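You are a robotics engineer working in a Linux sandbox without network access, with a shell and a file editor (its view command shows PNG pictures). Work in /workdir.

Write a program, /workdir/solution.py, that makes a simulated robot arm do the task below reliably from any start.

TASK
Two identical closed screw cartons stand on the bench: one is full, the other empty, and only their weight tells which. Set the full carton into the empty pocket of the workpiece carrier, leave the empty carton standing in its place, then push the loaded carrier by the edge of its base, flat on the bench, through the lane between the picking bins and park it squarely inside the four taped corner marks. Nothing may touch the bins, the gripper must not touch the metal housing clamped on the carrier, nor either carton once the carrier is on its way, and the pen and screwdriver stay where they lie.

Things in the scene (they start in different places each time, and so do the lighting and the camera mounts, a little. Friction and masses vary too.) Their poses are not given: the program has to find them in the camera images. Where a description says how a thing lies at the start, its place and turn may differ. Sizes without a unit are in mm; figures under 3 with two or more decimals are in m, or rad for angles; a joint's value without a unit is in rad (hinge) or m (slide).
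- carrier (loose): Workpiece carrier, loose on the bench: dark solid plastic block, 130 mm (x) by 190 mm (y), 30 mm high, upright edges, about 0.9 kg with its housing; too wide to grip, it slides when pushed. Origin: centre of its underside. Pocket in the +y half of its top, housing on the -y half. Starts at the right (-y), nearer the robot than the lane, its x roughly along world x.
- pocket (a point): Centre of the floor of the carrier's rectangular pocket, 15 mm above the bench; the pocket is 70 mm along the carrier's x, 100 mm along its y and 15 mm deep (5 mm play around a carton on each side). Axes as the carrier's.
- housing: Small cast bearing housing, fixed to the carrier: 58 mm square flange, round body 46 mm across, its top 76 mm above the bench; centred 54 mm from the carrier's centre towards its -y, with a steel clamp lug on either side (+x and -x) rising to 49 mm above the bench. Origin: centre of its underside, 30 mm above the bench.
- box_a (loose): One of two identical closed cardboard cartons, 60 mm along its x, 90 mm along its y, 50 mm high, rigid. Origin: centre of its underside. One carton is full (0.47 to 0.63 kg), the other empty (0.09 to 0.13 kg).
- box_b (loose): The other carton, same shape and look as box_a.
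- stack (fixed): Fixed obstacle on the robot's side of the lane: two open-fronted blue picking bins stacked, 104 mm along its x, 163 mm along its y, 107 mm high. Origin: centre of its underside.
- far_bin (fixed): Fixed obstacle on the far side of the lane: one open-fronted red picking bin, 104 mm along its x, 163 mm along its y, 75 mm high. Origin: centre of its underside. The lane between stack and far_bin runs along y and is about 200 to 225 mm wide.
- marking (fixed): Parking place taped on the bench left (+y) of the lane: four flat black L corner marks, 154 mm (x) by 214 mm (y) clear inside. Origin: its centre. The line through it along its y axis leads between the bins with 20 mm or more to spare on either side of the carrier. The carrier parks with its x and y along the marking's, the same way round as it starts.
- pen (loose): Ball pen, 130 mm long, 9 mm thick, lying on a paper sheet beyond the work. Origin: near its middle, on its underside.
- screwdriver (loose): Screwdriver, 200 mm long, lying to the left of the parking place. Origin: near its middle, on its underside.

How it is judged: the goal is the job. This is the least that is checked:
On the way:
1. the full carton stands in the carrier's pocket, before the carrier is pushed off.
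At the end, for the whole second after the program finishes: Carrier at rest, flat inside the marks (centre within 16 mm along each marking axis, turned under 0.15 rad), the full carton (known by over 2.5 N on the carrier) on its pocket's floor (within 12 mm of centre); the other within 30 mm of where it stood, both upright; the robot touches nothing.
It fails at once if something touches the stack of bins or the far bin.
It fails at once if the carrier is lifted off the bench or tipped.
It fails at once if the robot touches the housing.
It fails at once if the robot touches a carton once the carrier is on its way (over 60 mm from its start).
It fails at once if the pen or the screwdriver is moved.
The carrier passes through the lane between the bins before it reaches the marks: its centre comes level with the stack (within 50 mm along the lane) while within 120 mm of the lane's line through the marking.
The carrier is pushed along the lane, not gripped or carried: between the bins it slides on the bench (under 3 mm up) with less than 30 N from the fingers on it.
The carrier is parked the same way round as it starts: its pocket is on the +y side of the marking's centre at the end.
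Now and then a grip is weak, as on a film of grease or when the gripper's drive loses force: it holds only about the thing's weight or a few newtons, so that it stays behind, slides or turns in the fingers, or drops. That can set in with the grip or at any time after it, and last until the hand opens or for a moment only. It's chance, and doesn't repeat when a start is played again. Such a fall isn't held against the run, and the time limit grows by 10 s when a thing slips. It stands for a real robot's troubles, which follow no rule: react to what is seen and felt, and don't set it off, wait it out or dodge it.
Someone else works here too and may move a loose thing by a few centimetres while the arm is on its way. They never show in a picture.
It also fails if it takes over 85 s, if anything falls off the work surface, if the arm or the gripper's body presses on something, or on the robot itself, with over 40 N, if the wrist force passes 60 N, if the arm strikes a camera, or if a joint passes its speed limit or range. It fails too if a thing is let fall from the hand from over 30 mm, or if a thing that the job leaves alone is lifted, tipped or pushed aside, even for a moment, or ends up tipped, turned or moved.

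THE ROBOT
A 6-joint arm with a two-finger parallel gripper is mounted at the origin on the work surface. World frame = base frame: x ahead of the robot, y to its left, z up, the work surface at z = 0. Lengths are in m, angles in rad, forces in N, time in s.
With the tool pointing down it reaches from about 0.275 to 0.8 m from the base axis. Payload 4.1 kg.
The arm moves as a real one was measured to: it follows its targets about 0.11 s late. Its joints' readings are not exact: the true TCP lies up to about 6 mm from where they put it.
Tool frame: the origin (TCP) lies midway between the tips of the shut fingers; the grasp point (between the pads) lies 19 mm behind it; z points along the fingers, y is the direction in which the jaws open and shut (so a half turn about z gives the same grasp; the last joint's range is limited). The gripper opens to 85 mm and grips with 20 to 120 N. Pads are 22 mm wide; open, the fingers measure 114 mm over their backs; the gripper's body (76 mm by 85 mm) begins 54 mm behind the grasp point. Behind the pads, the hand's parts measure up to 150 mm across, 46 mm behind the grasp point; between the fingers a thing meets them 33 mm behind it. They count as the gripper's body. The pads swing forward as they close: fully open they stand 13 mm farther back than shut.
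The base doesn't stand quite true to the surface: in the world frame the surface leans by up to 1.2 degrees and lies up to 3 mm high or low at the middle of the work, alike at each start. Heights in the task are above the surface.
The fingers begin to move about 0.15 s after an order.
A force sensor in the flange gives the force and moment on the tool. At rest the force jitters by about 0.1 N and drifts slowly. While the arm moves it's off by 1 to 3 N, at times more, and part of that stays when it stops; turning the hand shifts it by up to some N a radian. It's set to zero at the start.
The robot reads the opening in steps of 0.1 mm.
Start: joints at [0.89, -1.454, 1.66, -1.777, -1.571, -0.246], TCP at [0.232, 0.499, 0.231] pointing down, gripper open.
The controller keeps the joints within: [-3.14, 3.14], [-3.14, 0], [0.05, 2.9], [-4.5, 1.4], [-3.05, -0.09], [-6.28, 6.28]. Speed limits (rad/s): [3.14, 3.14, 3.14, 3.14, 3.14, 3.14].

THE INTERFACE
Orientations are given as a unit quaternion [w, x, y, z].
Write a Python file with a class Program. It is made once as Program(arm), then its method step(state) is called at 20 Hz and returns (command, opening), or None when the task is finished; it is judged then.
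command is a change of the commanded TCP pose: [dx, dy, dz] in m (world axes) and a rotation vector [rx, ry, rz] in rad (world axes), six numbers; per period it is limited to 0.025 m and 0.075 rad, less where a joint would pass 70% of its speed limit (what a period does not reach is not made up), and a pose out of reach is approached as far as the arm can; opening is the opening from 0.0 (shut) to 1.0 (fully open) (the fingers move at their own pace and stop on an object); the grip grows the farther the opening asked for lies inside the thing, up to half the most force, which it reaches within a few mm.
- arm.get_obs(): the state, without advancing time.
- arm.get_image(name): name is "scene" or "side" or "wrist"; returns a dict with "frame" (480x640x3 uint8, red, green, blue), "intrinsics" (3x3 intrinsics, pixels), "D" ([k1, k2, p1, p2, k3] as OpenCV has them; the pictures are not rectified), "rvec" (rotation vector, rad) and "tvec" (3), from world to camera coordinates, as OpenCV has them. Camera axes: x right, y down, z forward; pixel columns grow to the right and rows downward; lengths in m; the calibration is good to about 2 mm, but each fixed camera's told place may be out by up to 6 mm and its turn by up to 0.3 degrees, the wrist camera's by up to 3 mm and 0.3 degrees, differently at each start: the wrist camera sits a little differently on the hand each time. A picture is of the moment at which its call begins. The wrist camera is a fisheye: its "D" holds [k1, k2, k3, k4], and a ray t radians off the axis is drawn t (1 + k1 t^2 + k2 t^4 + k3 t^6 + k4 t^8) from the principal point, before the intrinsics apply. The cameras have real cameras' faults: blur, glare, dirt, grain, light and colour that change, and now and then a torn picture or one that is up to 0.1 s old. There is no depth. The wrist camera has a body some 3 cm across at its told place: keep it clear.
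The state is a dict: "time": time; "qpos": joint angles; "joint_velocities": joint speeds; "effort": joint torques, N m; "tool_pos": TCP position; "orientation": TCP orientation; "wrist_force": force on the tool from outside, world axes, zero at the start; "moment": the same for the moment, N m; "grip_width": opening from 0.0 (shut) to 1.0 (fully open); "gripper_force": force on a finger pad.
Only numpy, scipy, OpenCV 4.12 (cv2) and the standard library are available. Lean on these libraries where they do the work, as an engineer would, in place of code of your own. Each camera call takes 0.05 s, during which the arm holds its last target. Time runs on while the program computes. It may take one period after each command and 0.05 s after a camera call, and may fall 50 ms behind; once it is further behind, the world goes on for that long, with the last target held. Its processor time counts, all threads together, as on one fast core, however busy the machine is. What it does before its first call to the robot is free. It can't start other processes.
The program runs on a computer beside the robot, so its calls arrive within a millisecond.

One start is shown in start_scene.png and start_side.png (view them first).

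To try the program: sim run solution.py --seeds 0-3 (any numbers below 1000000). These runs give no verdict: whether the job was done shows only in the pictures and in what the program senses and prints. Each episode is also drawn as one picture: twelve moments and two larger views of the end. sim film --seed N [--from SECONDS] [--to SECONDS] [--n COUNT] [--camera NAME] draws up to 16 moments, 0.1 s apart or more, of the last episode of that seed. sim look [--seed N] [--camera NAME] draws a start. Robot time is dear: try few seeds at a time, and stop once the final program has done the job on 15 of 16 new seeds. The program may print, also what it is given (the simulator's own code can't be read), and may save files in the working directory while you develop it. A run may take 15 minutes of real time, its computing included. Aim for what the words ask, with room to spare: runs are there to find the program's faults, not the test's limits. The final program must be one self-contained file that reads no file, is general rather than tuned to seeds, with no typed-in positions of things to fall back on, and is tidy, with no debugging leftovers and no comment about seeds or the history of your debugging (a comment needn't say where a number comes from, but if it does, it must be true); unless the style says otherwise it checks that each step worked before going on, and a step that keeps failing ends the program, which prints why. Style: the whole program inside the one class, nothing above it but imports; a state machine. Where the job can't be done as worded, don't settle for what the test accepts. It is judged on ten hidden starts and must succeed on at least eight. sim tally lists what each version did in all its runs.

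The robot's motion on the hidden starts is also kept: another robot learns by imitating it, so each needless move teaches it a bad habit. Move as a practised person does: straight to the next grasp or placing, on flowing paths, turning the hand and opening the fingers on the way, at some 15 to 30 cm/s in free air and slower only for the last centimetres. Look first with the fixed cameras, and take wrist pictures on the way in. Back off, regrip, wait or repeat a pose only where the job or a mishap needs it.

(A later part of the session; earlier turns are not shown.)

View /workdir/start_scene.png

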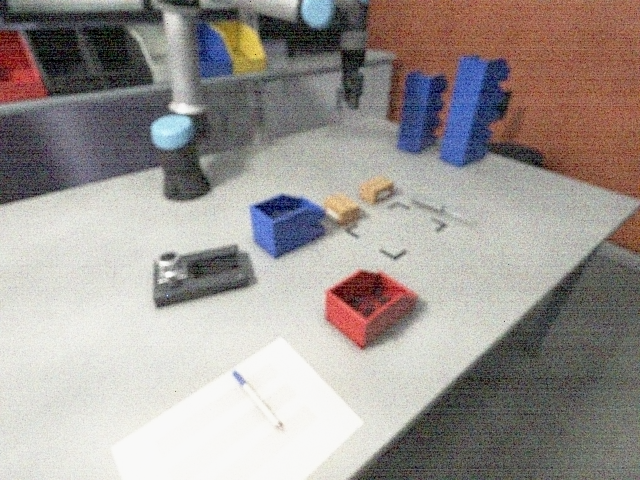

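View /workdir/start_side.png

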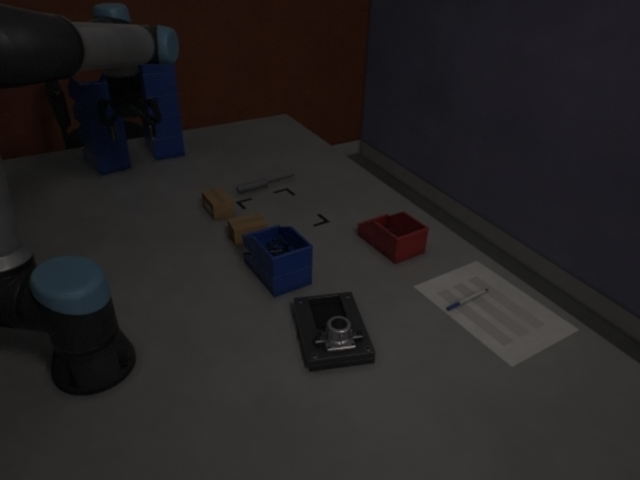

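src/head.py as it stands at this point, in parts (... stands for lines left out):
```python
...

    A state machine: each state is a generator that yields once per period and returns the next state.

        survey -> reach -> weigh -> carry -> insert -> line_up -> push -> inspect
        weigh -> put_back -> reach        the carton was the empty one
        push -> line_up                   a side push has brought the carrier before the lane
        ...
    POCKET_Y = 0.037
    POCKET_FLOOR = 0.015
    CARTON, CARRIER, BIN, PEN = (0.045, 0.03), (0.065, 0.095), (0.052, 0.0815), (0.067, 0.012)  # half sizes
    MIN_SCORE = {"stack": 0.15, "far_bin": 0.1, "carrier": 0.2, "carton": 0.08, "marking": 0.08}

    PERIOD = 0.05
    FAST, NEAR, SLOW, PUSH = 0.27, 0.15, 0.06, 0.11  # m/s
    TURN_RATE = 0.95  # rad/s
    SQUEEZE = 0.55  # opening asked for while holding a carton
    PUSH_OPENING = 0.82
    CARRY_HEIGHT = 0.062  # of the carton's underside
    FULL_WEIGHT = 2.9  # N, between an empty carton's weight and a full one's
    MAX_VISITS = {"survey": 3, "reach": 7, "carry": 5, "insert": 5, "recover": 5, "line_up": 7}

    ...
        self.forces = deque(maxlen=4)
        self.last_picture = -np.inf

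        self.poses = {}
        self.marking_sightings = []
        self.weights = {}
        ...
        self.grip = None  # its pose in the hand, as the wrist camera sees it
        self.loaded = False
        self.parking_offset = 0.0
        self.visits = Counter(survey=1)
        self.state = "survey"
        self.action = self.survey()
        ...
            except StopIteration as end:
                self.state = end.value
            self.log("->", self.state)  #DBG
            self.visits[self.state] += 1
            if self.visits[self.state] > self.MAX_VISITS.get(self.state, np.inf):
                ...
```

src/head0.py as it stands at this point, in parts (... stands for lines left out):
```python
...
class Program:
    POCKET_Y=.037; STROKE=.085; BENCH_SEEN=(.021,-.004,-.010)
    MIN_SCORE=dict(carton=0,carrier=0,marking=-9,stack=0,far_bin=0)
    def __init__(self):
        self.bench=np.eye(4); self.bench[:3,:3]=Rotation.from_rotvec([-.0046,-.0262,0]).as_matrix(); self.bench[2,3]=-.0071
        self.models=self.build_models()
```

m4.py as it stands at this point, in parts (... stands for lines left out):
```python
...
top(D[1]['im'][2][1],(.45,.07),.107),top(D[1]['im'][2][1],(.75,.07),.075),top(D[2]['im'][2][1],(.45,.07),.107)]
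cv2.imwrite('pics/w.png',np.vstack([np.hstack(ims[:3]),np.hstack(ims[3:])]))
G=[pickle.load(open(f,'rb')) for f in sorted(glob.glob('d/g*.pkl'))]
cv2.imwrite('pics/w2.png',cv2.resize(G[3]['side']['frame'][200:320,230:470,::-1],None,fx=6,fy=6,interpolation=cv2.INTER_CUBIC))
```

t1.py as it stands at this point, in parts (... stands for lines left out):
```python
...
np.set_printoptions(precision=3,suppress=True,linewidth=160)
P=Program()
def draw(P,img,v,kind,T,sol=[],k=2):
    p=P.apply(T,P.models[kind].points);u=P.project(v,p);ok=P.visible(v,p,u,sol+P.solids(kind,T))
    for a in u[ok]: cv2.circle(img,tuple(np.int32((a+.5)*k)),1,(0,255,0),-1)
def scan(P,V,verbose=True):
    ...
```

```bash
cd /workdir; python3 - <<'E'
def sub(s,a,b):
    assert s.count(a)==1,(s.count(a),a); return s.replace(a,b)
def between(s,a,b,new):
    i=s.index(a);j=s.index(b,i) if b else len(s); return s[:i]+new+s[j:]
# ---------------- vision
s=open('src/vision.py').read()
s=between(s,'        def model(lines','        def picking_bin','''        def sample(lines, spacing):
            points, tangents = [], []
            for line in lines:
                for a, b in pairwise(np.array(line, float)):
                    length = np.linalg.norm(b - a)
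                    n = max(1, round(length / spacing))
                    points += [a + (b - a) * (i + 0.5) / n for i in range(n)]
                    tangents += [(b - a) / length] * n
            return np.array(points) / 1000, np.array(tangents)

        def model(lines, top, solids, channels, tint=None, spacing=5, details=()):
            return SimpleNamespace(edges=sample(lines, spacing), close_edges=sample([*lines, *details], spacing),
                                   top=top / 1000, solids=np.reshape(solids, (-1, 2, 3)) / 1000,
                                   channels=np.float32(channels), tint=tint)

''')
s=sub(s,'''model(block(45, 30, 50) + tape, 50, [(-45, -30, 0), (45, 30, 50)], (0.4, 1, 1), "card", 4),''','''model(block(45, 30, 50), 50, [(-45, -30, 0), (45, 30, 50)], (0.4, 1, 1), "card", 4, tape),''')
s=sub(s,'''model([rect(46, 13, 13)], 13, [], (1, 0, 0), "dark"),  # its handle''','''model([handle, *shaft], 13, [], (1, 0, 0), "dark"),''')
s=sub(s,'''        signs = [''','''        handle = [(-8, -13, 13), (-100, -13, 13), (-100, 13, 13), (-8, 13, 13)]
        shaft = [[(5, y, 13), (100, y, 13)] for y in (-3, 3)]
        signs = [''')
s=sub(s,'''        on_top = np.abs(model.points[:, 2] - model.top) < 1e-3
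        points, tangents = model.points[on_top], model.tangents[on_top]
''','''        on_top = np.abs(model.edges[0][:, 2] - model.top) < 1e-3
        points, tangents = (part[on_top] for part in model.edges)
''')
s=sub(s,'''        radius = int(''','''        faces = {"marking": np.split(np.arange(len(points)), 4) if kind == "marking" else None}  #DEL
        radius = int(''').replace('''        faces = {"marking": np.split(np.arange(len(points)), 4) if kind == "marking" else None}  #DEL\n''','')
s=sub(s,'''            cv2.fillPoly(face, np.split(cells, 4) if kind == "marking" else [cv2.convexHull(cells)], 1)
''','''            body = cells[points[:, 0] < 0] if kind == "screwdriver" else cells
            cv2.fillPoly(face, np.split(body, 4) if kind == "marking" else [cv2.convexHull(body)], 1)
''')
s=sub(s,'''        lever = np''','''        edge_points, tangents = model.close_edges if view.fisheye else model.edges
        lever = np''')
s=s.replace('self.apply(T, model.points)','self.apply(T, edge_points)').replace('model.points[keep]','edge_points[keep]').replace('''            moves = ([model.tangents[keep]] + [np.eye(3)[i] if i < 3 else np.cross(np.eye(3)[i - 3], local)
                                               for i in free])''','''            moves = [tangents[keep]] + [np.eye(3)[i] if i < 3 else np.cross(np.eye(3)[i - 3], local) for i in free]''')
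open('src/vision.py','w').write(s)
# ---------------- head
s=open('src/head.py').read()
s=between(s,'        survey -> reach','    All poses','''        survey -> reach -> weigh -> carry -> insert -> check_load -> line_up -> push -> inspect
        weigh -> put_back -> reach     it was the empty carton
        push -> line_up                a side push has brought the carrier before the lane
        set_down, recover -> reach     the carton slid in the fingers, or fell
        relocate                       the wrist camera did not find a thing where it was

''')
s=sub(s,'''    MIN_SCORE = {"stack": 0.15, "far_bin": 0.1, "carrier": 0.2, "carton": 0.08, "marking": 0.08}''','''    MIN_SCORE = {"stack": 0.15, "far_bin": 0.1, "carrier": 0.2, "carton": 0.08, "marking": 0.05, "screwdriver": 0.1}''')
s=sub(s,'PUSH_OPENING = 0.82','PUSH_OPENING = 0.72  # the knuckles then stay within the carrier\'s width')
s=between(s,'    FULL_WEIGHT','    def __init__','''    FULL_WEIGHT = 3.8  # N; a carton that weighs less is compared with the other
    MAX_SHIFT = 0.0275  # the most that an empty carton in the parking place is moved aside
    MAX_VISITS = {"survey": 3, "reach": 9, "carry": 6, "insert": 4, "relocate": 3, "line_up": 7}

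''')
s=between(s,'        self.poses = {}','        self.visits','''        self.mount = None  # pose of the hand in the wrist camera's frame
        self.poses = {}
        self.surveyed = {}  # the things that stay put, as the fixed cameras see them
        self.sightings = {"marking": [], "screwdriver": []}
        self.stood = {}  # where each carton stood before it was first gripped
        self.weights = {}
        self.full = None
        self.carton = None  # the one being worked on
        self.rest = None  # height of its underside after a fall on or by the carrier
        self.grasp = None
        self.grip = self.first_grip = None  # its pose in the hand, as the wrist camera sees it
        self.camera_lift = 0.0  # how much too high the wrist camera sees things
        self.loaded = self.hand_is_low = False
        self.sought = self.resume = self.plan = None
        self.parking_offset = np.zeros(2)
''')
open('src/head.py','w').write(s)
# ---------------- motion
s=open('src/motion.py').read()
s=sub(s,'''        view.hand = self.hand()
''','''        if view.fisheye and self.mount is None:
            self.mount = view.T @ self.hand()
        view.hand = np.linalg.inv(view.T) @ self.mount if view.fisheye else self.hand()  # a picture may be old
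''')
s=between(s,'    def sight(self','    def agree','''    def sight(self, name, view, span=0.05, turn=0.4):
        """Find a thing in a wrist picture, around where it was last known; None if it isn't clearly seen."""
        kind, pose, solids = self.kind(name), self.poses[name], self.blockers(view, name)
        fallen = name == self.carton and self.rest is not None
        starts = [self.frame(*pose)]
        if span:
            yaws = pose[2] + np.arange(-turn, turn + 0.01, 0.1 if turn < 1 else 0.16)
            avoid = [self.poses[n] for n in ("box_a", "box_b") if kind == "carton" and n != name]
            solids = self.blockers(view, name, "carrier") if fallen else solids
            starts = [self.frame(*start, z) for z in ((0, 0.015, 0.03) if fallen else (0,))
                      for score, start in self.search(kind, [view], pose[:2] - span, pose[:2] + span,
                                                      yaws, solids, z, avoid)[:1 if kind == "carton" else 3]
                      if score > (0.3 if kind == "carton" else 0.04)]
        fits = [self.fit(kind, view, start, solids, range(6) if fallen else (0, 1, 5),
                         20 if kind == "marking" or fallen else None) for start in starts]
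        found = max(fits, key=lambda f: f.count * f.share, default=None)
        if found is None or found.share < 0.4:
            return None
        found = self.fit(kind, view, found.T, solids, range(6) if fallen else (0, 1, 2, 5), 6)
        self.log("  sight", name, self.unframe(found.T), "share %.2f slack %.5f" % (found.share, found.slack), "z", self.hand()[2, 3])  #DBG
        if found.share < 0.62 or found.slack > 0.0013 or not -0.01 < found.T[2, 3] < (0.04 if fallen else 0.01):
            return None
        found.pose = self.unframe(found.T)[:3]
        found.pose[2] = pose[2] + self.wrap(found.pose[2] - pose[2])
        return found

''')
s=between(s,'    def note_marking',None,'''    def note_parking(self, view):
        """Refine from a wrist picture the marking, and whatever lies close to the parking place.

        The fixed cameras' error at the marking is taken to hold for the bins and the pen too."""
        for name, sightings in self.sightings.items():
            if name == "marking" or (name in self.poses and np.linalg.norm(self.poses[name][:2] - view.eye[:2]) < 0.2):
                found = self.sight(name, view, span=0)
                if found and self.agree(found.pose, self.surveyed[name], 0.025):
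                    sightings.append(found)
        best = {name: np.median([f.pose for f in sorted(sightings, key=lambda f: f.slack)[:5]], axis=0)
                for name, sightings in self.sightings.items() if sightings}
        error = (best.get("marking", self.surveyed["marking"]) - self.surveyed["marking"]) * (1, 1, 0)
        self.poses.update({name: best.get(name, pose + error) for name, pose in self.surveyed.items()})
        other = self.other_carton()
        if other not in self.stood and self.parking_room(self.poses[other], self.CARTON) < 0.03:
            found = self.sight(other, view, 0.03, 0.3)
            if found and found.share > 0.75 and found.slack < 0.0006:
                self.poses[other] = found.pose

    def sight_grip(self, view):
        """Pose of the held carton in the hand, or None; it can have slid or turned between the pads."""
        def attempt(drop, pitch):
            start = view.hand @ self.frame(z=0.02, pitch=pitch) @ self.frame(z=-0.02 - drop) @ self.grip
            return self.fit("carton", view, self.fit("carton", view, start, free=(0, 1, 2), reach=16).T,
                            free=(0, 1, 2, 4), reach=8)

        found = attempt(0, 0)
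        if found.share < 0.7:
            tries = [attempt(*change) for change in product((0, 0.012), (-0.3, -0.15, 0, 0.15, 0.3))]
            found = max(tries, key=lambda f: f.share * (f.slack < 0.001))
        grip = np.linalg.inv(view.hand) @ found.T
        self.log("  grip", self.unframe(grip), "share %.2f slack %.5f" % (found.share, found.slack), "w", self.obs["grip_width"], "F", self.obs["gripper_force"], self.obs["wrist_force"][2])  #DBG
        return grip if found.share > 0.7 and found.slack < 0.001 and abs(grip[1, 3]) < 0.005 else None

    def slip(self, grip, before):
        """How far the carton's corners have moved between two poses in the hand."""
        change = self.unframe(grip) - self.unframe(before)
        return np.hypot(change[0], change[3]) + self.CARTON[0] * abs(change[4])

    def watch_grip(self, view):
        """Follow the carton in the hand; gives how far it has slipped since it was gripped, None if unseen."""
        grip = self.sight_grip(view)
        if grip is None:
            return None
        if self.slip(grip, self.grip) > 0.003:
            self.grip = grip
        return self.slip(self.grip, self.first_grip)

    def holding(self):
        return abs(self.obs["grip_width"] * self.STROKE - 2 * self.CARTON[1]) < 0.004

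    def seated(self, T):
        """Whether a carton with this seen pose stands on the pocket's floor."""
        error = self.unframe(np.linalg.inv(self.frame(*self.pocket(), self.POCKET_FLOOR + self.camera_lift)) @ T)
        error[2] = self.wrap(error[2], np.pi)
        self.log("SEAT", error, np.arccos(T[2, 2]))  #DBG
        return np.all(np.abs(error[:4]) < (0.008, 0.008, 0.15, 0.005)) and T[2, 2] > np.cos(0.09)

''')
open('src/motion.py','w').write(s)
# ---------------- plan
s=open('src/plan.py').read()
s=between(s,'    def hand_room','    def carry_path','''    def obstacles(self, carton):
        """(pose, half size, height) of what a carton, or the hand around it, must keep clear of."""
        things = [(self.poses["box_b" if carton == "box_a" else "box_a"], self.CARTON, 0.05),
                  (self.poses["carrier"], self.CARRIER, 0.03),
                  (self.compose(self.poses["carrier"], (0, -0.054, 0)), (0.052, 0.029), 0.076)]
        for name, top in (("stack", 0.107), ("far_bin", 0.075)):
            for front, lower in ((0.03, 0), (0.055, 0.009), (0.0815, 0.022)):  # the sides slope down to the front
                things.append((self.compose(self.poses[name], (0, (front - self.BIN[1]) / 2, 0)),
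                               (self.BIN[0], (front + self.BIN[1]) / 2), top - lower))
        return things + self.screwdriver()

    def screwdriver(self):
        """Its handle and shaft as obstacles."""
        parts = ((-0.052, (0.05, 0.014), 0.028), (0.05, (0.05, 0.004), 0.017)) if "screwdriver" in self.poses else ()
        return [(self.compose(self.poses["screwdriver"], (x, 0, 0)), half, top) for x, half, top in parts]

    def hand_room(self, poses, heights, openings, carton):
        """Room that upright hands have, beside or above each obstacle."""
        inner = self.STROKE / 2 * openings
        parts = (((0.012, inner + 0.0145), heights + 0.005), ((0.016, inner + 0.033), heights + 0.054))
        return np.minimum.reduce([np.maximum(self.gap(poses, part, pose, half), bottom - top)
                                  for pose, half, top in self.obstacles(carton) for part, bottom in parts])

    def plan_grasp(self, name):
        """Grasp the middle of a carton, or higher, off centre and with a narrower opening where room is short."""
        along, height, opening = np.array(list(product((0, -0.008, 0.008, -0.016, 0.016),
                                                       (0.019, 0.024, 0.029, 0.034), (0.96, 0.9, 0.84)))).T
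        height = height + (self.rest or 0)
        poses = self.compose(self.poses[name], np.column_stack([along, 0 * along, 0 * along]))
        room = self.hand_room(poses, height, opening, name)
        unsure = self.hand_room(poses, height - 0.006, opening, name)
        best = np.argmin(4 * np.maximum(0.011 - room, 0) + np.maximum(0.005 - unsure, 0)
                         + 0.7 * np.abs(along) + height - 0.04 * opening)
        return SimpleNamespace(along=along[best], height=height[best], opening=opening[best], room=room[best])

    def parking_room(self, poses, half, offset=(0, 0)):
        """Room between things and the carrier, with the hand behind it, on the last of its way."""
        swept = self.compose(self.poses["marking"], (offset[0], offset[1] - 0.06, 0))
        return self.gap(poses, half, swept, (self.CARRIER[0], self.CARRIER[1] + 0.06))

    def plan_parking(self, empty, in_hand):
        """Where inside the marks the carrier is to park, and where the empty carton then has to stand.

        The carton stays in its place unless that leaves the carrier no room; then it is set down
        as little shifted and turned as will do."""
        now = self.poses[empty]
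        poses, cost, moved = now[None], np.zeros(1), np.zeros(1)
        if in_hand and self.parking_room(now, self.CARTON, (0.005, 0)) < 0.006:
            reach, angle, turn = np.array([(0, 0, 0), *product(np.linspace(0, self.MAX_SHIFT, 6),
                                                               np.arange(0, 6.28, 0.393), np.arange(-1.5, 1.51, 0.1))]).T
            shifts = np.column_stack([reach * np.cos(angle), reach * np.sin(angle), 0 * turn])
            poses = self.compose([*self.stood[empty][:2], self.poses["marking"][2]], shifts)
            poses[:, 2] = now[2] + turn
            keep = self.parking_room(poses, self.CARTON, (0.009, -0.009)) > 0
            keep[0] = True
            poses, moved = poses[keep], (reach + 0.012 * np.abs(turn))[keep]
            way = now + (poses - now) * np.array([0.35, 0.7, 1])[:, None, None]
            room = np.minimum.reduce([self.gap(way, self.CARTON, pose, half) for pose, half, _ in self.obstacles(empty)])
            hands = self.hand_room(self.compose(way, (self.grasp.along, 0, 0)), self.grasp.height, 0.84, empty)
            room = np.minimum(room, hands).min(0)
            cost = moved + 0.003 * (moved > 0) + 4 * np.maximum(0.012 - room, 0) + (room < 0.003) * (moved > 0)
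        best = None
        for offset in product((0, 0.005, 0.009), (0, -0.005, -0.009)):
            room = self.parking_room(poses, self.CARTON, offset)
            tool_room = min((self.parking_room(pose, half, offset) for pose, half, _ in self.screwdriver()), default=1)
            total = (cost + 0.8 * np.linalg.norm(offset) + 8 * np.maximum(0.006 - room, 0) + 0.1 * (room < 0)
                     + 8 * np.clip(0.008 - tool_room, 0, 0.03))
            i = np.argmin(total)
            if best is None or total[i] < best.cost:
                best = SimpleNamespace(cost=total[i], offset=np.array(offset), pose=poses[i], moved=moved[i] > 0,
                                       room=room[i], tool_room=tool_room)
        return best

''')
s=sub(s,'np.clip(centre, -0.03, 0.03)','np.clip(centre, -0.028, 0.028)')
s=between(s,'    def lane_target','    def carrier_room','''    def lane_target(self, poses, swerve):
        """Poses to steer for: along the lane's middle, then into the marks.

        swerve is a sideways offset kept on the way to the lane, and where it ends."""
        marking, parking = self.poses["marking"], self.parking_offset[0]
        middle = self.relative(marking, (self.poses["stack"] + self.poses["far_bin"]) / 2)
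        local = self.relative(marking, poses)
        y = local[..., 1] + 0.06
        x = (np.interp(y, (middle[1] + 0.04, -0.06), (max(middle[0], parking), parking))
             + swerve[0] * np.interp(y - middle[1] - swerve[1], (-0.1, 0), (1, 0)))
        yaw = np.clip(3 * (local[..., 0] - x), -0.25, 0.25) * np.interp(y, (middle[1] - 0.1, middle[1]), (1, 0))
        return self.compose(marking, np.stack([x, y, yaw], -1))

''')
s=between(s,'    def carrier_room','    def plan_push','''    def lane_room(self, poses, half):
        """Room between rectangles and the bins and the pen."""
        things = [("stack", self.BIN), ("far_bin", self.BIN), ("pen", self.PEN)]
        return np.minimum.reduce([self.gap(poses, half, self.poses[name], size)
                                  for name, size in things if name in self.poses])

''')
s=between(s,'        hand_room = np.min(','        effort','''        side_room = np.minimum(self.lane_room(swept, self.CARRIER), self.lane_room(hands, (0.04, 0.068))).min(0)
        side_room[length == 0] = 1
''')
s=between(s,'        for bias in','    def pusher','''        for swerve in ((0, 0), (-0.012, 0.08), (-0.024, 0.08), (-0.03, 0), (-0.05, -0.04), (-0.07, -0.08)):
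            poses, track = ends, []
            for _ in range(max(0, int((lane_y + 0.06 - self.relative(marking, start)[1]) / 0.02)) + 4):
                moving = self.relative(marking, poses)[:, 1] < lane_y + 0.06
                steering = self.steer(poses, self.lane_target(poses, swerve), rear, 0)
                poses = self.slide(poses, rear, *steering, 0.02 * moving)
                track.append(poses)
            room = self.lane_room(np.array(track), self.CARRIER).min(0)
            misfit = self.relative(self.lane_target(poses, (0, 0)), poses)
            cost = (effort + 600 * np.maximum(0.03 - room, 0) ** 2 + 50 * np.maximum(0.01 - room, 0) - 2 * swerve[0]
                    + 100 * misfit[:, 0] ** 2 + 4 * misfit[:, 2] ** 2 + 100 * np.maximum(0.01 - side_room, 0))
            i = np.argmin(cost)
            if best is None or cost[i] < best.cost:
                best = SimpleNamespace(cost=cost[i], face=side if length[i] else rear, drift=drift[i], bend=bend[i],
                                       length=length[i], offset=offset[i], swerve=swerve,
                                       room=min(side_room[i], room[i]))
        return best

''')
s=sub(s,'''followed by the push up the lane.

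        Yields between its parts, to spread the work over a few periods."""''','''followed by the push up the lane."""''')
s=sub(s,'np.abs(local[:, 0]) < 0.09) & (np.abs(local[:, 2]) < 0.45)','np.abs(local[:, 0]) < 0.1) & (np.abs(local[:, 2]) < 0.55)')
open('src/plan.py','w').write(s)
E
cat > src/states.py <<'E'
    # -------------------------------------------------------------- states

    def survey(self):
        """Find everything with the two fixed cameras, and choose the carton to weigh first."""
        views = [self.picture("scene"), self.picture("side")]
        self.picture("wrist")  # taken at rest, it gives the camera's place on the hand
        self.poses, solids = {}, []
        for name, low, high, yaws in (
                ("stack", (0.25, -0.25), (0.65, 0.35), np.arange(-0.3, 0.31, 0.075)),
                ("far_bin", (0.55, -0.25), (0.95, 0.35), np.arange(-0.3, 0.31, 0.075)),
                ("carrier", (0.2, -0.5), (0.7, 0.05), np.arange(-0.9, 0.91, 0.09)),
                ("box_a", (0.2, 0.05), (0.7, 0.65), np.arange(0, np.pi, 0.16)),
                ("box_b", (0.2, 0.05), (0.7, 0.65), np.arange(0, np.pi, 0.16)),
                ("marking", (-0.07, 0.1), (0.07, 0.35), np.arange(-0.12, 0.13, 0.04)),
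                ("screwdriver", (-0.2, 0.25), (0.12, 0.65), np.arange(-0.8, 0.81, 0.08))):
            if name in ("marking", "screwdriver"):  # these are sought beyond the lane
                lane = (self.poses["stack"] + self.poses["far_bin"]) / 2
                low, high, yaws = lane[:2] + low, lane[:2] + high, lane[2] + yaws
            avoid = [self.poses["box_a"]] if name == "box_b" else []
            pose = self.locate(self.kind(name), views, np.array(low), np.array(high), yaws, solids, avoid)
            if pose is not None:
                self.poses[name] = pose
                solids += self.solids(self.kind(name), self.frame(*pose))
            elif name != "screwdriver":
                print(f"The {name} was not found.")
                yield
                return "survey"
        pen = self.find_pen(views, solids)
        if pen is not None:
            self.poses["pen"] = pen
        self.surveyed = {name: pose for name, pose in self.poses.items() if name not in ("carrier", "box_a", "box_b")}
        self.carton = min(("box_a", "box_b"), key=self.weighing_rank)
        self.log("PARK", [round(float(self.parking_room(self.poses[n], self.CARTON)), 3) for n in ("box_a", "box_b")], self.carton, "tool", [round(float(self.parking_room(p, h)), 3) for p, h, _ in self.screwdriver()])  #DBG
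        return "reach"

    def weighing_rank(self, name):
        """The nearer carton comes first; but one in the carrier's way must be handled, a hemmed-in one perhaps not."""
        return (np.linalg.norm(self.poses[name][:2] - self.lead[:2])
                + 50 * min(self.parking_room(self.poses[name], self.CARTON) - 0.012, 0)
                + 30 * max(0.008 - self.plan_grasp(name).room, 0))

    def reach(self):
        """Bring the open hand down around the carton."""
        name = self.carton
        placing = self.nearest_yaw(self.pocket()[2])
        yaws = self.nearest_yaw(self.poses[name][2], np.pi) + np.array([0, -np.pi, np.pi])
        yaw = min(yaws, key=lambda a: abs(a - self.lead[2]) + 0.6 * abs(a - placing))
        self.poses[name] = np.array([*self.poses[name][:2], yaw])

        def aim():
            self.grasp = self.plan_grasp(name)
            self.opening = min(self.opening, self.grasp.opening) if self.lead[3] < 0.08 else self.grasp.opening
            return np.array([*self.compose(self.poses[name], (self.grasp.along, 0, 0)), self.grasp.height, 0])

        way = np.linspace(self.lead[:3], self.poses[name], 8)
        clear = 0.115 if self.lane_room(way, (0.05, 0.05)).min() < 0.015 or self.rest is not None else 0.085
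        lead_in = [(self.at_height(self.lead, clear), self.FAST)] if self.lead[3] < clear else []
        found, mishap = yield from self.home_in(name, aim, lead_in, (0.09, 0.05), np.pi / 2)
        if mishap:
            return mishap
        if self.rest is not None and self.seated(found.T):
            return "check_load"
        goal = aim()
        self.log("grasp", vars(self.grasp))  #DBG
        if self.grasp.room < 0:
            return self.give_up("the hand has no room beside the carton")
        self.stood.setdefault(name, self.poses[name])
        self.opening = self.grasp.opening
        self.go((self.at_height(goal, goal[3] + 0.015), self.NEAR), (goal, self.SLOW))
        idle = self.force()
        while not self.arrived(0.003):
            yield
            if self.forces[-1][2] - idle[2] > 10:
                self.halt(0.004)
                return "reach"
        return "weigh"

    def weigh(self):
        """Grip the carton and, unless it is known to be the full one, raise it a little and feel its weight."""
        self.opening = self.SQUEEZE
        yield from self.wait(5)
        tare = self.force()[2]  # the fingers have not reached the carton yet
        for _ in range(12):
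            if self.obs["gripper_force"] > 10 and self.holding():
                break
            yield
        stand, grip = self.lead, None
        self.grip = self.frame(x=-self.grasp.along, z=(self.rest or 0) - stand[3])
        for _ in range(3):
            grip = self.sight_grip((yield from self.tick()))
            if grip is not None:
                break
        if grip is None or not self.holding():
            return "recover"
        self.grip = self.first_grip = grip
        if self.rest is None:
            self.camera_lift = grip[2, 3] + stand[3]
        if self.carton == self.full:
            return "carry"
        self.go((self.at_height(stand, stand[3] + 0.012), self.SLOW))
        yield from self.settle(0.0015)
        yield from self.wait(2)
        for _ in range(3):
            view = yield from self.tick()
            slip = self.watch_grip(view)
            if slip is not None:
                break
        self.note_parking(view)
        yield
        if not self.holding():
            return "recover"
        if slip is None or slip > 0.003:
            return "set_down"
        weight = self.weights[self.carton] = tare - self.force()[2]
        self.log("WEIGHT", self.carton, weight)  #DBG
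        other = self.other_carton()
        if weight < min(self.FULL_WEIGHT, self.weights.get(other, np.inf) + 1.5):
            return "put_back"
        self.full = self.carton
        if other not in self.weights and self.plan_parking(other, in_hand=False).room < 0.004:
            return "put_back"  # the empty one has to make room first
        return "carry"

    def put_back(self):
        """Stand the carton down again: in its place, or just aside if it is the empty one and blocks the parking."""
        name = self.carton
        parking = self.plan_parking(name, in_hand=name != self.full)
        self.log("parking", vars(parking), parking.pose - self.poses[name])  #DBG
        down = self.at_height(self.lead, self.grasp.height + 0.001)
        if parking.moved and parking.room >= 0:
            shift = np.linalg.norm(parking.pose[:2] - self.stood[name][:2])
            print(f"The empty carton blocks the parking place: setting it down {1000 * shift:.0f} mm aside, "
                  f"turned by {parking.pose[2] - self.poses[name][2]:.1f} rad.")
            self.poses[name] = parking.pose
            down[:3] = self.compose(parking.pose, (self.grasp.along, 0, 0))
            self.go((self.at_height(down, self.lead[3] - 0.003), self.NEAR))
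            while self.route:
                yield
            if not self.holding():
                return "recover"
            slip = self.watch_grip((yield from self.tick()))
            if slip is None or slip > 0.003:
                return "set_down"
        self.go((down, self.SLOW))
        yield from self.settle(0.002)
        yield from self.let_go(0.84 if parking.moved else self.grasp.opening)
        if name != self.full and parking.room < 0:
            return self.give_up("the empty carton stands so far inside the parking place that the carrier "
                                "can't be parked unless the carton leaves its place")
        self.carton = self.other_carton()
        return "reach"

    def carry(self):
        """Take the full carton through the lane, low, to just above the pocket."""
        def aim():
            return self.holding_at(self.pocket(), self.POCKET_FLOOR)

        self.rest = None
        over = self.holding_at(self.pocket(), self.CARRY_HEIGHT)
        path = self.carry_path(self.lead[:2], over[:2])
        run = np.cumsum(np.linalg.norm(np.diff(path, axis=0, prepend=path[:1]), axis=1))
        yaws = np.interp(run, (0, 0.8 * run[-1] + 1e-6), (self.lead[2], over[2]))
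        lead_in = [((*point, yaw, *over[3:]), self.FAST) for point, yaw in zip(path[:-1], yaws)]
        rise = self.CARRY_HEIGHT - self.POCKET_FLOOR
        _, mishap = yield from self.home_in("carrier", aim, lead_in, (rise, rise - 0.018))
        return mishap or "insert"

    def insert(self):
        """Lower the carton into the pocket until the floor takes its weight, and let go."""
        goal = self.holding_at(self.pocket(), self.POCKET_FLOOR)
        short = yield from self.lower(goal)
        self.log("touch", short, self.forces[-1])  #DBG
        if self.holding() and short > 0.007:
            self.go((self.at_height(self.lead, self.lead[3] + 0.02), self.NEAR))
            yield from self.settle(0.005)
            self.watch_grip((yield from self.tick()))
            return "carry"
        yield from self.let_go(0.92)
        return "check_load"

    def check_load(self):
        """On the way up, see that the carton stands on the pocket's floor, and plan the pushing."""
        self.go((self.at_height(self.lead, max(0.085, self.lead[3])), self.FAST))
        self.poses[self.carton] = self.pocket()
        seat = self.frame(*self.pocket(), self.POCKET_FLOOR + self.camera_lift)
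        for _ in range(3):
            yield
            view = yield from self.tick()
            found = self.fit("carton", view, self.fit("carton", view, seat, reach=20).T, free=range(6), reach=8)
            self.log("seat share", found.share)  #DBG
            if found.share > 0.65 and self.seated(found.T):
                break
        else:
            return "recover"
        self.loaded = True
        yield
        parking = self.plan_parking(self.other_carton(), in_hand=False)
        self.log("parking", vars(parking))  #DBG
        if parking.room < -0.003:
            return self.give_up("the empty carton stands in the parking place")
        if parking.tool_room < -0.004 and self.sightings["screwdriver"]:
            return self.give_up("the screwdriver lies in the parking place and must not be moved")
        self.parking_offset = parking.offset
        self.plan = self.plan_push(0.15)
        return "line_up"

    def set_down(self):
        """The carton has slid in the fingers: stand it on the bench, to grip it afresh."""
        print("The carton slides in the fingers: setting it down.")
        goal = self.holding_at(self.held_pose(), 0)
        yield from self.lower(goal)
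        return "recover"

    def recover(self):
        """The carton is not, or not properly, in the hand: open it, and look for the carton where it was last."""
        print("The carton has to be gripped again.")
        if self.grip is not None:
            self.poses[self.carton] = self.held_pose(self.hand())
        self.route.clear()
        yield from self.let_go(0.86)
        by_carrier = self.gap(self.poses[self.carton], self.CARTON, self.poses["carrier"], self.CARRIER) < 0.04
        self.rest = 0.03 if by_carrier else None
        return "reach"

    def relocate(self):
        """Search the whole bench for a thing with the fixed cameras."""
        name, kind = self.sought, self.kind(self.sought)
        print(f"The {kind} is not seen where it was: looking for it.")
        yield from self.settle(0.003)
        views = [self.picture("scene"), self.picture("side")]
        yaws = np.arange(0, np.pi, 0.16) if kind == "carton" else np.arange(-0.9, 0.91, 0.09)
        pose = self.locate(kind, views, np.array([0.2, -0.5]), np.array([0.8, 0.65]), yaws,
                           self.blockers(views[0], name), [self.poses[self.other_carton()]])
        if pose is not None:
            self.poses[name] = pose
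        return self.resume

    def line_up(self):
        """Bring the fingertips down beside the edge to be pushed."""
        self.log("plan", {k: v for k, v in vars(self.plan).items() if k != "face"})  #DBG
        if self.plan.room < 0.003:
            return self.give_up("there is no safe way to push the carrier through the lane")

        def aim():
            if self.hand()[2, 3] > 0.075:
                self.opening = self.PUSH_OPENING
            return self.pusher(self.poses["carrier"], self.plan, 0.022)

        if self.hand_is_low:
            lead_in, heights = self.way_round(aim()), (0.012, 0.002)
        else:
            lead_in, heights = list(self.route), (0.075, 0.03)
        planned_for = self.poses["carrier"]
        _, mishap = yield from self.home_in("carrier", aim, lead_in, heights)
        if mishap:
            return mishap
        self.opening, self.hand_is_low = self.PUSH_OPENING, True
        if not self.agree(planned_for, self.poses["carrier"], 0.008):
            self.plan = self.plan_push(0.15)
            return "line_up"
        self.go((aim(), self.NEAR))
        return "push"

    def push(self):
        """Push the carrier with both fingertips, steering it by what the wrist camera sees."""
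        plan, start = self.plan, self.poses["carrier"]
        up_lane = plan.length == 0
        last = contact = self.pusher(start, plan)
        held = nominal = self.relative(contact[:3], start)  # the carrier as seen from the hand
        covered, blind, trouble, idle = 0.0, 0, None, self.force()
        self.route.append((contact, self.SLOW))
        while not self.arrived(0.002) and not trouble:
            while len(self.route) < 2:
                carrier = self.compose(last[:3], held)
                if up_lane:
                    left = self.parking_offset[1] - self.relative(self.poses["marking"], carrier)[1]
                    target = self.lane_target(carrier, plan.swerve)
                else:
                    left = plan.length - covered
                    target = self.slide(start, plan.face, plan.drift, plan.bend, covered + 0.06)
                if left < 0.001:
                    break
                stride = min(left, 0.008)
                after = self.slide(carrier, plan.face, *self.steer(carrier, target, plan.face, plan.offset), stride)
                if self.lane_room(after, self.CARRIER) < min(0.003, self.lane_room(carrier, self.CARRIER)):
                    trouble = "the carrier is running out of room"
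                    break
                last = np.array([*self.compose(after, self.relative(held, np.zeros(3))), *last[3:]])
                covered += stride
                self.route.append((last, self.PUSH if covered > 0.012 and left > 0.02 else self.SLOW))
            view = yield from self.tick(0.3)
            if np.linalg.norm(self.force() - idle) > 20:
                self.halt()
                trouble = "the carrier resists"
            if view is None:
                continue
            hand = self.unframe(view.hand)[:3]
            hand[2] = self.nearest_yaw(hand[2])
            if self.relative(contact[:3], hand)[0] < 0.004:
                continue
            self.poses["carrier"] = self.compose(hand, held)
            found = self.sight("carrier", view, 0.03 if blind else 0, 0.2)
            blind = 0 if found else blind + 1
            if found:
                self.poses["carrier"] = found.pose
                limit = np.array([0.002, 0.005, 0.04])
                held = held + np.clip(self.relative(hand, found.pose) - held, -limit, limit)
                self.log("push", self.relative(self.poses["marking"], found.pose), "rel", held - nominal, "room", float(self.lane_room(found.pose, self.CARRIER)), self.force() - idle)  #DBG
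            if up_lane:
                self.note_parking(view)
            if blind > 3 or np.any(np.abs(held - nominal) > (0.015, 0.015, 0.16)):
                trouble = "the carrier has strayed from the fingers"
        self.poses["carrier"] = self.compose(self.lead[:3], held)
        if up_lane and not trouble:
            return "inspect"
        if trouble:
            print(f"Lining up again: {trouble}.")
        self.go(((*self.compose(self.lead[:3], (-0.022, 0, 0)), self.lead[3] + 0.008, self.lead[4]), self.NEAR))
        yield
        self.plan = self.plan_push(0.3)
        return "line_up"

    def inspect(self):
        """Draw the hand back and up, and see that the carrier stands inside the marks."""
        back = self.compose(self.lead[:3], (-0.015, 0, 0))
        self.go(((*back, self.lead[3] + 0.005, self.lead[4]), self.NEAR), ((*back, 0.09, self.lead[4]), self.FAST))
        yield from self.settle(0.003)
        for _ in range(4):
            view = yield from self.tick()
            carrier = self.sight("carrier", view, 0.02, 0.1)
            if carrier:
                break
        else:
            return self.give_up("the parked carrier can't be seen")
        self.poses["carrier"] = carrier.pose
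        marking = self.sight("marking", view, span=0)
        error = self.relative(marking.pose if marking else self.poses["marking"], carrier.pose)
        self.picture("scene"); self.picture("side")  #DBG
        if error[1] < self.parking_offset[1] - 0.006:
            self.plan, self.hand_is_low = self.plan_push(np.inf), False
            return "line_up"
        place = f"{1000 * error[0]:.0f} mm across, {1000 * error[1]:.0f} mm along and {error[2]:.2f} rad off centre"
        if np.any(np.abs(error) > (0.012, 0.012, 0.1)):
            return self.give_up(f"the carrier is not inside the marks: {place}")
        print(f"Done: the loaded carrier is parked, {place}.")
        return None

    # ------------------------------------------------- moves the states share

    def home_in(self, name, aim, lead_in, heights, turn=0.4):
        """Follow the lead-in, then come down towards a pose that depends on where a thing is, watching it on the way.

        aim() gives that pose. heights, above it, are where the descent begins and where it waits until
        two pictures agree. Gives the last sighting, and the state to go to if something went wrong."""
        goal = aim()
        self.go(*lead_in, (self.at_height(goal, goal[3] + heights[0]), self.FAST),
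                (self.at_height(goal, goal[3] + heights[1]), self.NEAR))
        previous, sure, waited = None, False, 0
        while self.route or not sure or np.linalg.norm(self.trail[4][:2] - goal[:2]) > 0.006:
            close = np.linalg.norm(self.hand()[:2, 3] - goal[:2]) < 0.13
            view = yield from self.tick(0.2 if close else 0.3)
            if self.grip is not None and not self.holding():
                return None, "recover"
            if view is None:
                continue
            if self.grip is not None and (self.watch_grip(view) or 0) > 0.004 and self.free_below():
                return None, "set_down"
            if not self.loaded and (name != "carrier" or not close):
                self.note_parking(view)
            if not close:
                continue
            waited += not self.route
            if waited > 10:
                self.sought, self.resume = name, self.state
                return None, "relocate"
            found = self.sight(name, view, 0.05 if waited < 3 else 0.08, turn if previous is None or waited else 0.3)
            if found is None:
                continue
            if name != "carrier":
                found.pose[2] = self.poses[name][2] + self.wrap(found.pose[2] - self.poses[name][2], np.pi)
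            sure = previous is not None and self.agree(found.pose, previous.pose, 0.003)
            if previous is None or self.agree(found.pose, previous.pose, 0.008):
                self.poses[name] = found.pose
                if name == self.carton and self.rest is not None:
                    self.rest = max(found.T[2, 3] - self.camera_lift, 0)
            previous = found
            before, goal = goal, aim()
            for pose, _ in list(self.route)[-2:]:
                pose += goal - before
            if not self.route:
                self.go((self.at_height(goal, goal[3] + heights[1]), self.NEAR))
        return previous, None

    def lower(self, goal):
        """Come down on a pose, the last of it very slowly, until the held carton touches; gives the height left."""
        self.go((self.at_height(goal, min(self.lead[3], goal[3] + 0.025)), self.NEAR),
                (self.at_height(goal, min(self.lead[3], goal[3] + 0.002)), 0.04),
                (self.at_height(goal, goal[3] - 0.005), 0.008))
        while self.holding() and not self.arrived():
            hanging = self.force()[2]
            yield
            if self.forces[-1][2] - hanging > (3 if self.hand()[2, 3] < goal[3] + 0.005 else 5):
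                break
        self.halt(0.0003)
        return self.lead[3] - goal[3]

    def let_go(self, opening):
        self.opening, self.grip = opening, None
        for _ in range(15):
            yield
            if self.obs["grip_width"] > 0.78:
                break

    def held_pose(self, hand=None):
        """Planar pose of the held carton, by default for the hand at the lead point."""
        return self.unframe((self.frame(*self.lead) if hand is None else hand) @ self.grip)[:3]

    def holding_at(self, pose, height):
        """Hand pose that puts the held carton level at a planar pose and height."""
        hand = self.unframe(self.frame(*pose, height + self.camera_lift) @ np.linalg.inv(self.grip))
        hand[2] = self.nearest_yaw(hand[2])
        return hand

    def free_below(self):
        """Whether the held carton can be set down and gripped again right where it is."""
        pose = self.held_pose()
        return (min(self.gap(pose, self.CARTON, at, half) for at, half, _ in self.obstacles(self.carton)) > 0.015
                and self.hand_room(pose, 0.019, 0.86, self.carton) > 0.012)

    def way_round(self, goal):
        """Legs that back the hand off one edge of the carrier and swing it round to another."""
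        carrier = self.poses["carrier"]
        offset = self.relative((*carrier[:2], self.lead[2]), self.lead[:3])[1]
        legs = []
        for share in np.linspace(0, 1, 9)[:-1]:
            _, _, yaw, _, tilt = self.lead + share * (goal - self.lead)
            extent = np.abs([np.cos(yaw - carrier[2]), np.sin(yaw - carrier[2])]) @ self.CARRIER
            pose = self.compose((*carrier[:2], yaw), (-extent - 0.034, offset + share * (self.plan.offset - offset), 0))
            legs.append(((*pose, goal[3] + 0.012, tilt), self.FAST))
        return legs

E
sed -i 's/def beside(/def at_height(/' src/motion.py
sed -i 's/effort = ((length > 0) \* direct_bonus + length/effort = (np.where(length > 0, direct_bonus, 0) + length/' src/plan.py
sh build.sh
sed -i 's/P.models\[kind\].points/P.models[kind].edges[0]/' t1.py
cat > t8.py <<'E'
import pickle,glob,cv2,numpy as np,time,sys
from dev import Program
from t1 import draw
np.set_printoptions(precision=3,suppress=True,linewidth=160)
D=[pickle.load(open(f,'rb')) for f in sorted(glob.glob('d/g*.pkl'))]+[pickle.load(open(f,'rb'))['fixed'] for f in sorted(glob.glob('d/p*.pkl'))]
class Arm:
    def __init__(s,d): s.d=d
    def get_obs(s): return D[0]['obs']
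    def get_image(s,n): return s.d.get(n,D[0]['wrist'])
ims=[];bad=0;nb=0
for i,d in enumerate(D):
    P=Program(Arm(d));P.log=lambda *a:None;t=time.process_time()
    try: next(P.action);print('FAIL')
    except StopIteration: pass
    t=time.process_time()-t
    o=dict(P.poses);s=f'{i} {t:.2f}s tool {[int(1e3*P.parking_room(p,h)) for p,h,_ in P.screwdriver()]} '
    for n in('box_a','box_b'):
        r=P.parking_room(o[n],P.CARTON);P.grasp=g=P.plan_grasp(n)
        if g.room<.011 or g.height>.02: s+=f'G({g.room*1e3:.0f},{g.along},{g.height},{g.opening}) '
        if r<.006:
            P.stood[n]=o[n];t=time.process_time();k=P.plan_parking(n,True);t=time.process_time()-t;e=k.pose-o[n];bad+=k.room<0;nb+=1
            s+=f'[{r*1e3:.0f}->{k.room*1e3:.0f} sh{np.hypot(*e[:2])*1e3:.0f} t{e[2]:.1f} {k.offset*1e3} {t*1e3:.0f}ms] '
    t=time.process_time();p=P.plan_push(.15);t=time.process_time()-t
    print(s,f'push L{p.length:.2f} {p.swerve} {p.room*1e3:.0f} {t*1e3:.0f}ms')
    v=P.make_view('scene',d['scene']);m=o['marking']
    img=d['scene']['frame'][:,:,::-1];img=np.uint8(np.clip(img*(140/np.median(img[200:])),0,255));img=cv2.resize(img,None,fx=1.6,fy=1.6)
    if 'screwdriver' in o: draw(P,img,v,'screwdriver',P.frame(*o['screwdriver']),[],1.6)
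    ims.append(cv2.getRectSubPix(img,(270,170),tuple(P.project(v,np.array([[m[0]-.04,m[1]+.14,0]]))[0]*1.6)))
print(bad,nb,2*len(D))
ims+=[ims[0]*0]*4
cv2.imwrite('pics/w2.png',np.vstack([np.hstack(ims[j*7:j*7+7]) for j in range(8)]))
E
cat src/head0.py src/vision.py > vis0.py; OMP_NUM_THREADS=1 python3 t8.py
```

View /workdir/pics/w2.png

```text
0 0.53s tool [217, 230] [-45->6 sh27 t0.9 [5. 0.] 5ms]  push L0.00 (0, 0) 32 19ms
1 0.50s tool [107, 166] G(11,-0.016,0.019,0.9)  push L0.07 (0, 0) 24 25ms
2 0.50s tool [229, 240]  push L0.11 (-0.012, 0.08) 24 21ms
3 0.50s tool [148, 158]  push L0.04 (0, 0) 32 30ms
4 0.50s tool [147, 160]  push L0.04 (-0.012, 0.08) 20 22ms
5 0.51s tool [62, 46]  push L0.07 (0, 0) 29 25ms
6 0.49s tool [146, 116]  push L0.08 (0, 0) 44 29ms
7 0.49s tool [65, 75] [-13->6 sh0 t0.6 [0. 0.] 15ms] G(3,0.0,0.034,0.9) [-56->1 sh27 t-1.0 [9. 0.] 4ms]  push L0.00 (0, 0) 36 40ms
8 0.48s tool [] G(3,-0.016,0.019,0.84) [-13->9 sh0 t-0.9 [0. 0.] 13ms]  push L0.05 (0, 0) 31 23ms
9 0.47s tool [55, 95]  push L0.07 (0, 0) 37 26ms
10 0.48s tool [69, 83] [-29->7 sh5 t1.1 [9. 0.] 8ms]  push L0.08 (0, 0) 31 27ms
11 0.49s tool []  push L0.02 (0, 0) 30 31ms
12 0.49s tool [19, -17] G(11,0.0,0.034,0.96)  push L0.07 (0, 0) -18 28ms
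13 0.49s tool [126, 128]  push L0.05 (0, 0) 28 21ms
14 0.50s tool [] G(11,0.0,0.019,0.9) [5->10 sh0 t0.0 [5. 0.] 1ms]  push L0.13 (0, 0) 26 23ms
15 0.49s tool [194, 190]  push L0.00 (0, 0) 29 24ms
16 0.50s tool [35, 43]  push L0.00 (0, 0) 42 34ms
17 0.49s tool [43, 28] G(5,0.016,0.019,0.84)  push L0.11 (0, 0) 32 24ms
18 0.49s tool [39, 40] G(3,0.0,0.034,0.96) [-50->6 sh28 t-1.2 [9. 0.] 4ms] [-62->-53 sh0 t0.0 [9. 0.] 4ms]  push L0.02 (0, 0) 29 27ms
19 0.49s tool [126, 136] [-23->7 sh0 t1.3 [9. 0.] 9ms]  push L0.00 (-0.012, 0.08) 14 28ms
20 0.47s tool [147, 156] [-49->2 sh28 t-0.4 [9. 0.] 4ms]  push L0.11 (0, 0) 34 24ms
21 0.46s tool [86, 96] [-59->-50 sh0 t0.0 [9. 0.] 4ms]  push L0.13 (0, 0) 38 25ms
22 0.47s tool [] [-69->-60 sh0 t0.0 [9. 0.] 3ms]  push L0.10 (0, 0) 26 23ms
23 0.46s tool [152, 163]  push L0.10 (0, 0) 26 21ms
24 0.47s tool [] [-55->4 sh28 t1.2 [9. 0.] 3ms]  push L0.00 (0, 0) 25 35ms
25 0.47s tool []  push L0.04 (0, 0) 34 20ms
26 0.46s tool [253, 265]  push L0.05 (0, 0) 30 21ms
27 0.46s tool [98, 143]  push L0.00 (0, 0) 22 19ms
28 0.47s tool [126, 127] G(10,0.0,0.019,0.84)  push L0.10 (0, 0) 29 29ms
29 0.45s tool [97, 119] [-2->10 sh0 t-0.3 [0. 0.] 15ms]  push L0.04 (0, 0) 30 23ms
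30 0.47s tool [39, 63] G(8,0.016,0.019,0.84) [-16->6 sh0 t-1.3 [0. 0.] 12ms]  push L0.00 (0, 0) 26 31ms
31 0.46s tool [138, 137]  push L0.10 (-0.012, 0.08) 27 22ms
32 0.48s tool [43, 59] [5->10 sh0 t0.0 [5. 0.] 1ms]  push L0.08 (0, 0) 31 25ms
33 0.48s tool [136, 146] [-38->7 sh28 t-0.3 [5. 0.] 5ms]  push L0.04 (0, 0) 40 31ms
34 0.47s tool [78, 73] [-34->6 sh27 t-0.2 [ 5. -9.] 5ms]  push L0.04 (0, 0) 36 29ms
35 0.47s tool [226, 236]  push L0.14 (-0.012, 0.08) 25 19ms
36 0.47s tool [141, 152] [-48->2 sh28 t-0.4 [9. 0.] 4ms]  push L0.14 (0, 0) 35 20ms
37 0.47s tool [0, 17] [-73->-64 sh0 t0.0 [ 9. -9.] 4ms]  push L0.00 (0, 0) 22 36ms
38 0.48s tool [66, 46] [-87->-78 sh0 t0.0 [9. 0.] 4ms]  push L0.11 (0, 0) 28 20ms
39 0.46s tool [] [2->7 sh0 t0.0 [5. 0.] 1ms]  push L0.08 (0, 0) 32 22ms
40 0.49s tool [92, 131] G(3,0.0,0.034,0.96) [-36->9 sh28 t-1.2 [9. 0.] 6ms]  push L0.05 (0, 0) 35 32ms
41 0.49s tool [200, 216]  push L0.10 (0, 0) 30 21ms
42 0.47s tool [] [-21->6 sh22 t0.0 [5. 0.] 6ms]  push L0.00 (0, 0) 32 13ms
43 0.47s tool [62, 92]  push L0.00 (0, 0) 35 25ms
44 0.48s tool [218, 243] [-30->6 sh16 t0.4 [5. 0.] 6ms]  push L0.07 (-0.024, 0.08) 17 24ms
45 0.47s tool []  push L0.20 (-0.03, 0) 13 21ms
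46 0.47s tool [38, 44] [-33->8 sh11 t0.8 [9. 0.] 6ms]  push L0.00 (0, 0) 39 33ms
47 0.46s tool [264, 249] [-41->7 sh16 t0.9 [9. 0.] 5ms]  push L0.11 (0, 0) 27 18ms
48 0.45s tool [172, 177]  push L0.16 (0, 0) 31 17ms
49 0.46s tool [104, 114] [-19->6 sh11 t-0.2 [9. 0.] 6ms]  push L0.02 (0, 0) 31 24ms
50 0.46s tool [72, 82] [-31->6 sh16 t-0.3 [9. 0.] 5ms] [-17->8 sh0 t-0.5 [9. 0.] 10ms]  push L0.00 (0, 0) 38 35ms
51 0.46s tool [134, 138] [-54->5 sh28 t0.8 [9. 0.] 4ms]  push L0.14 (0, 0) 33 19ms
5 31 104
```

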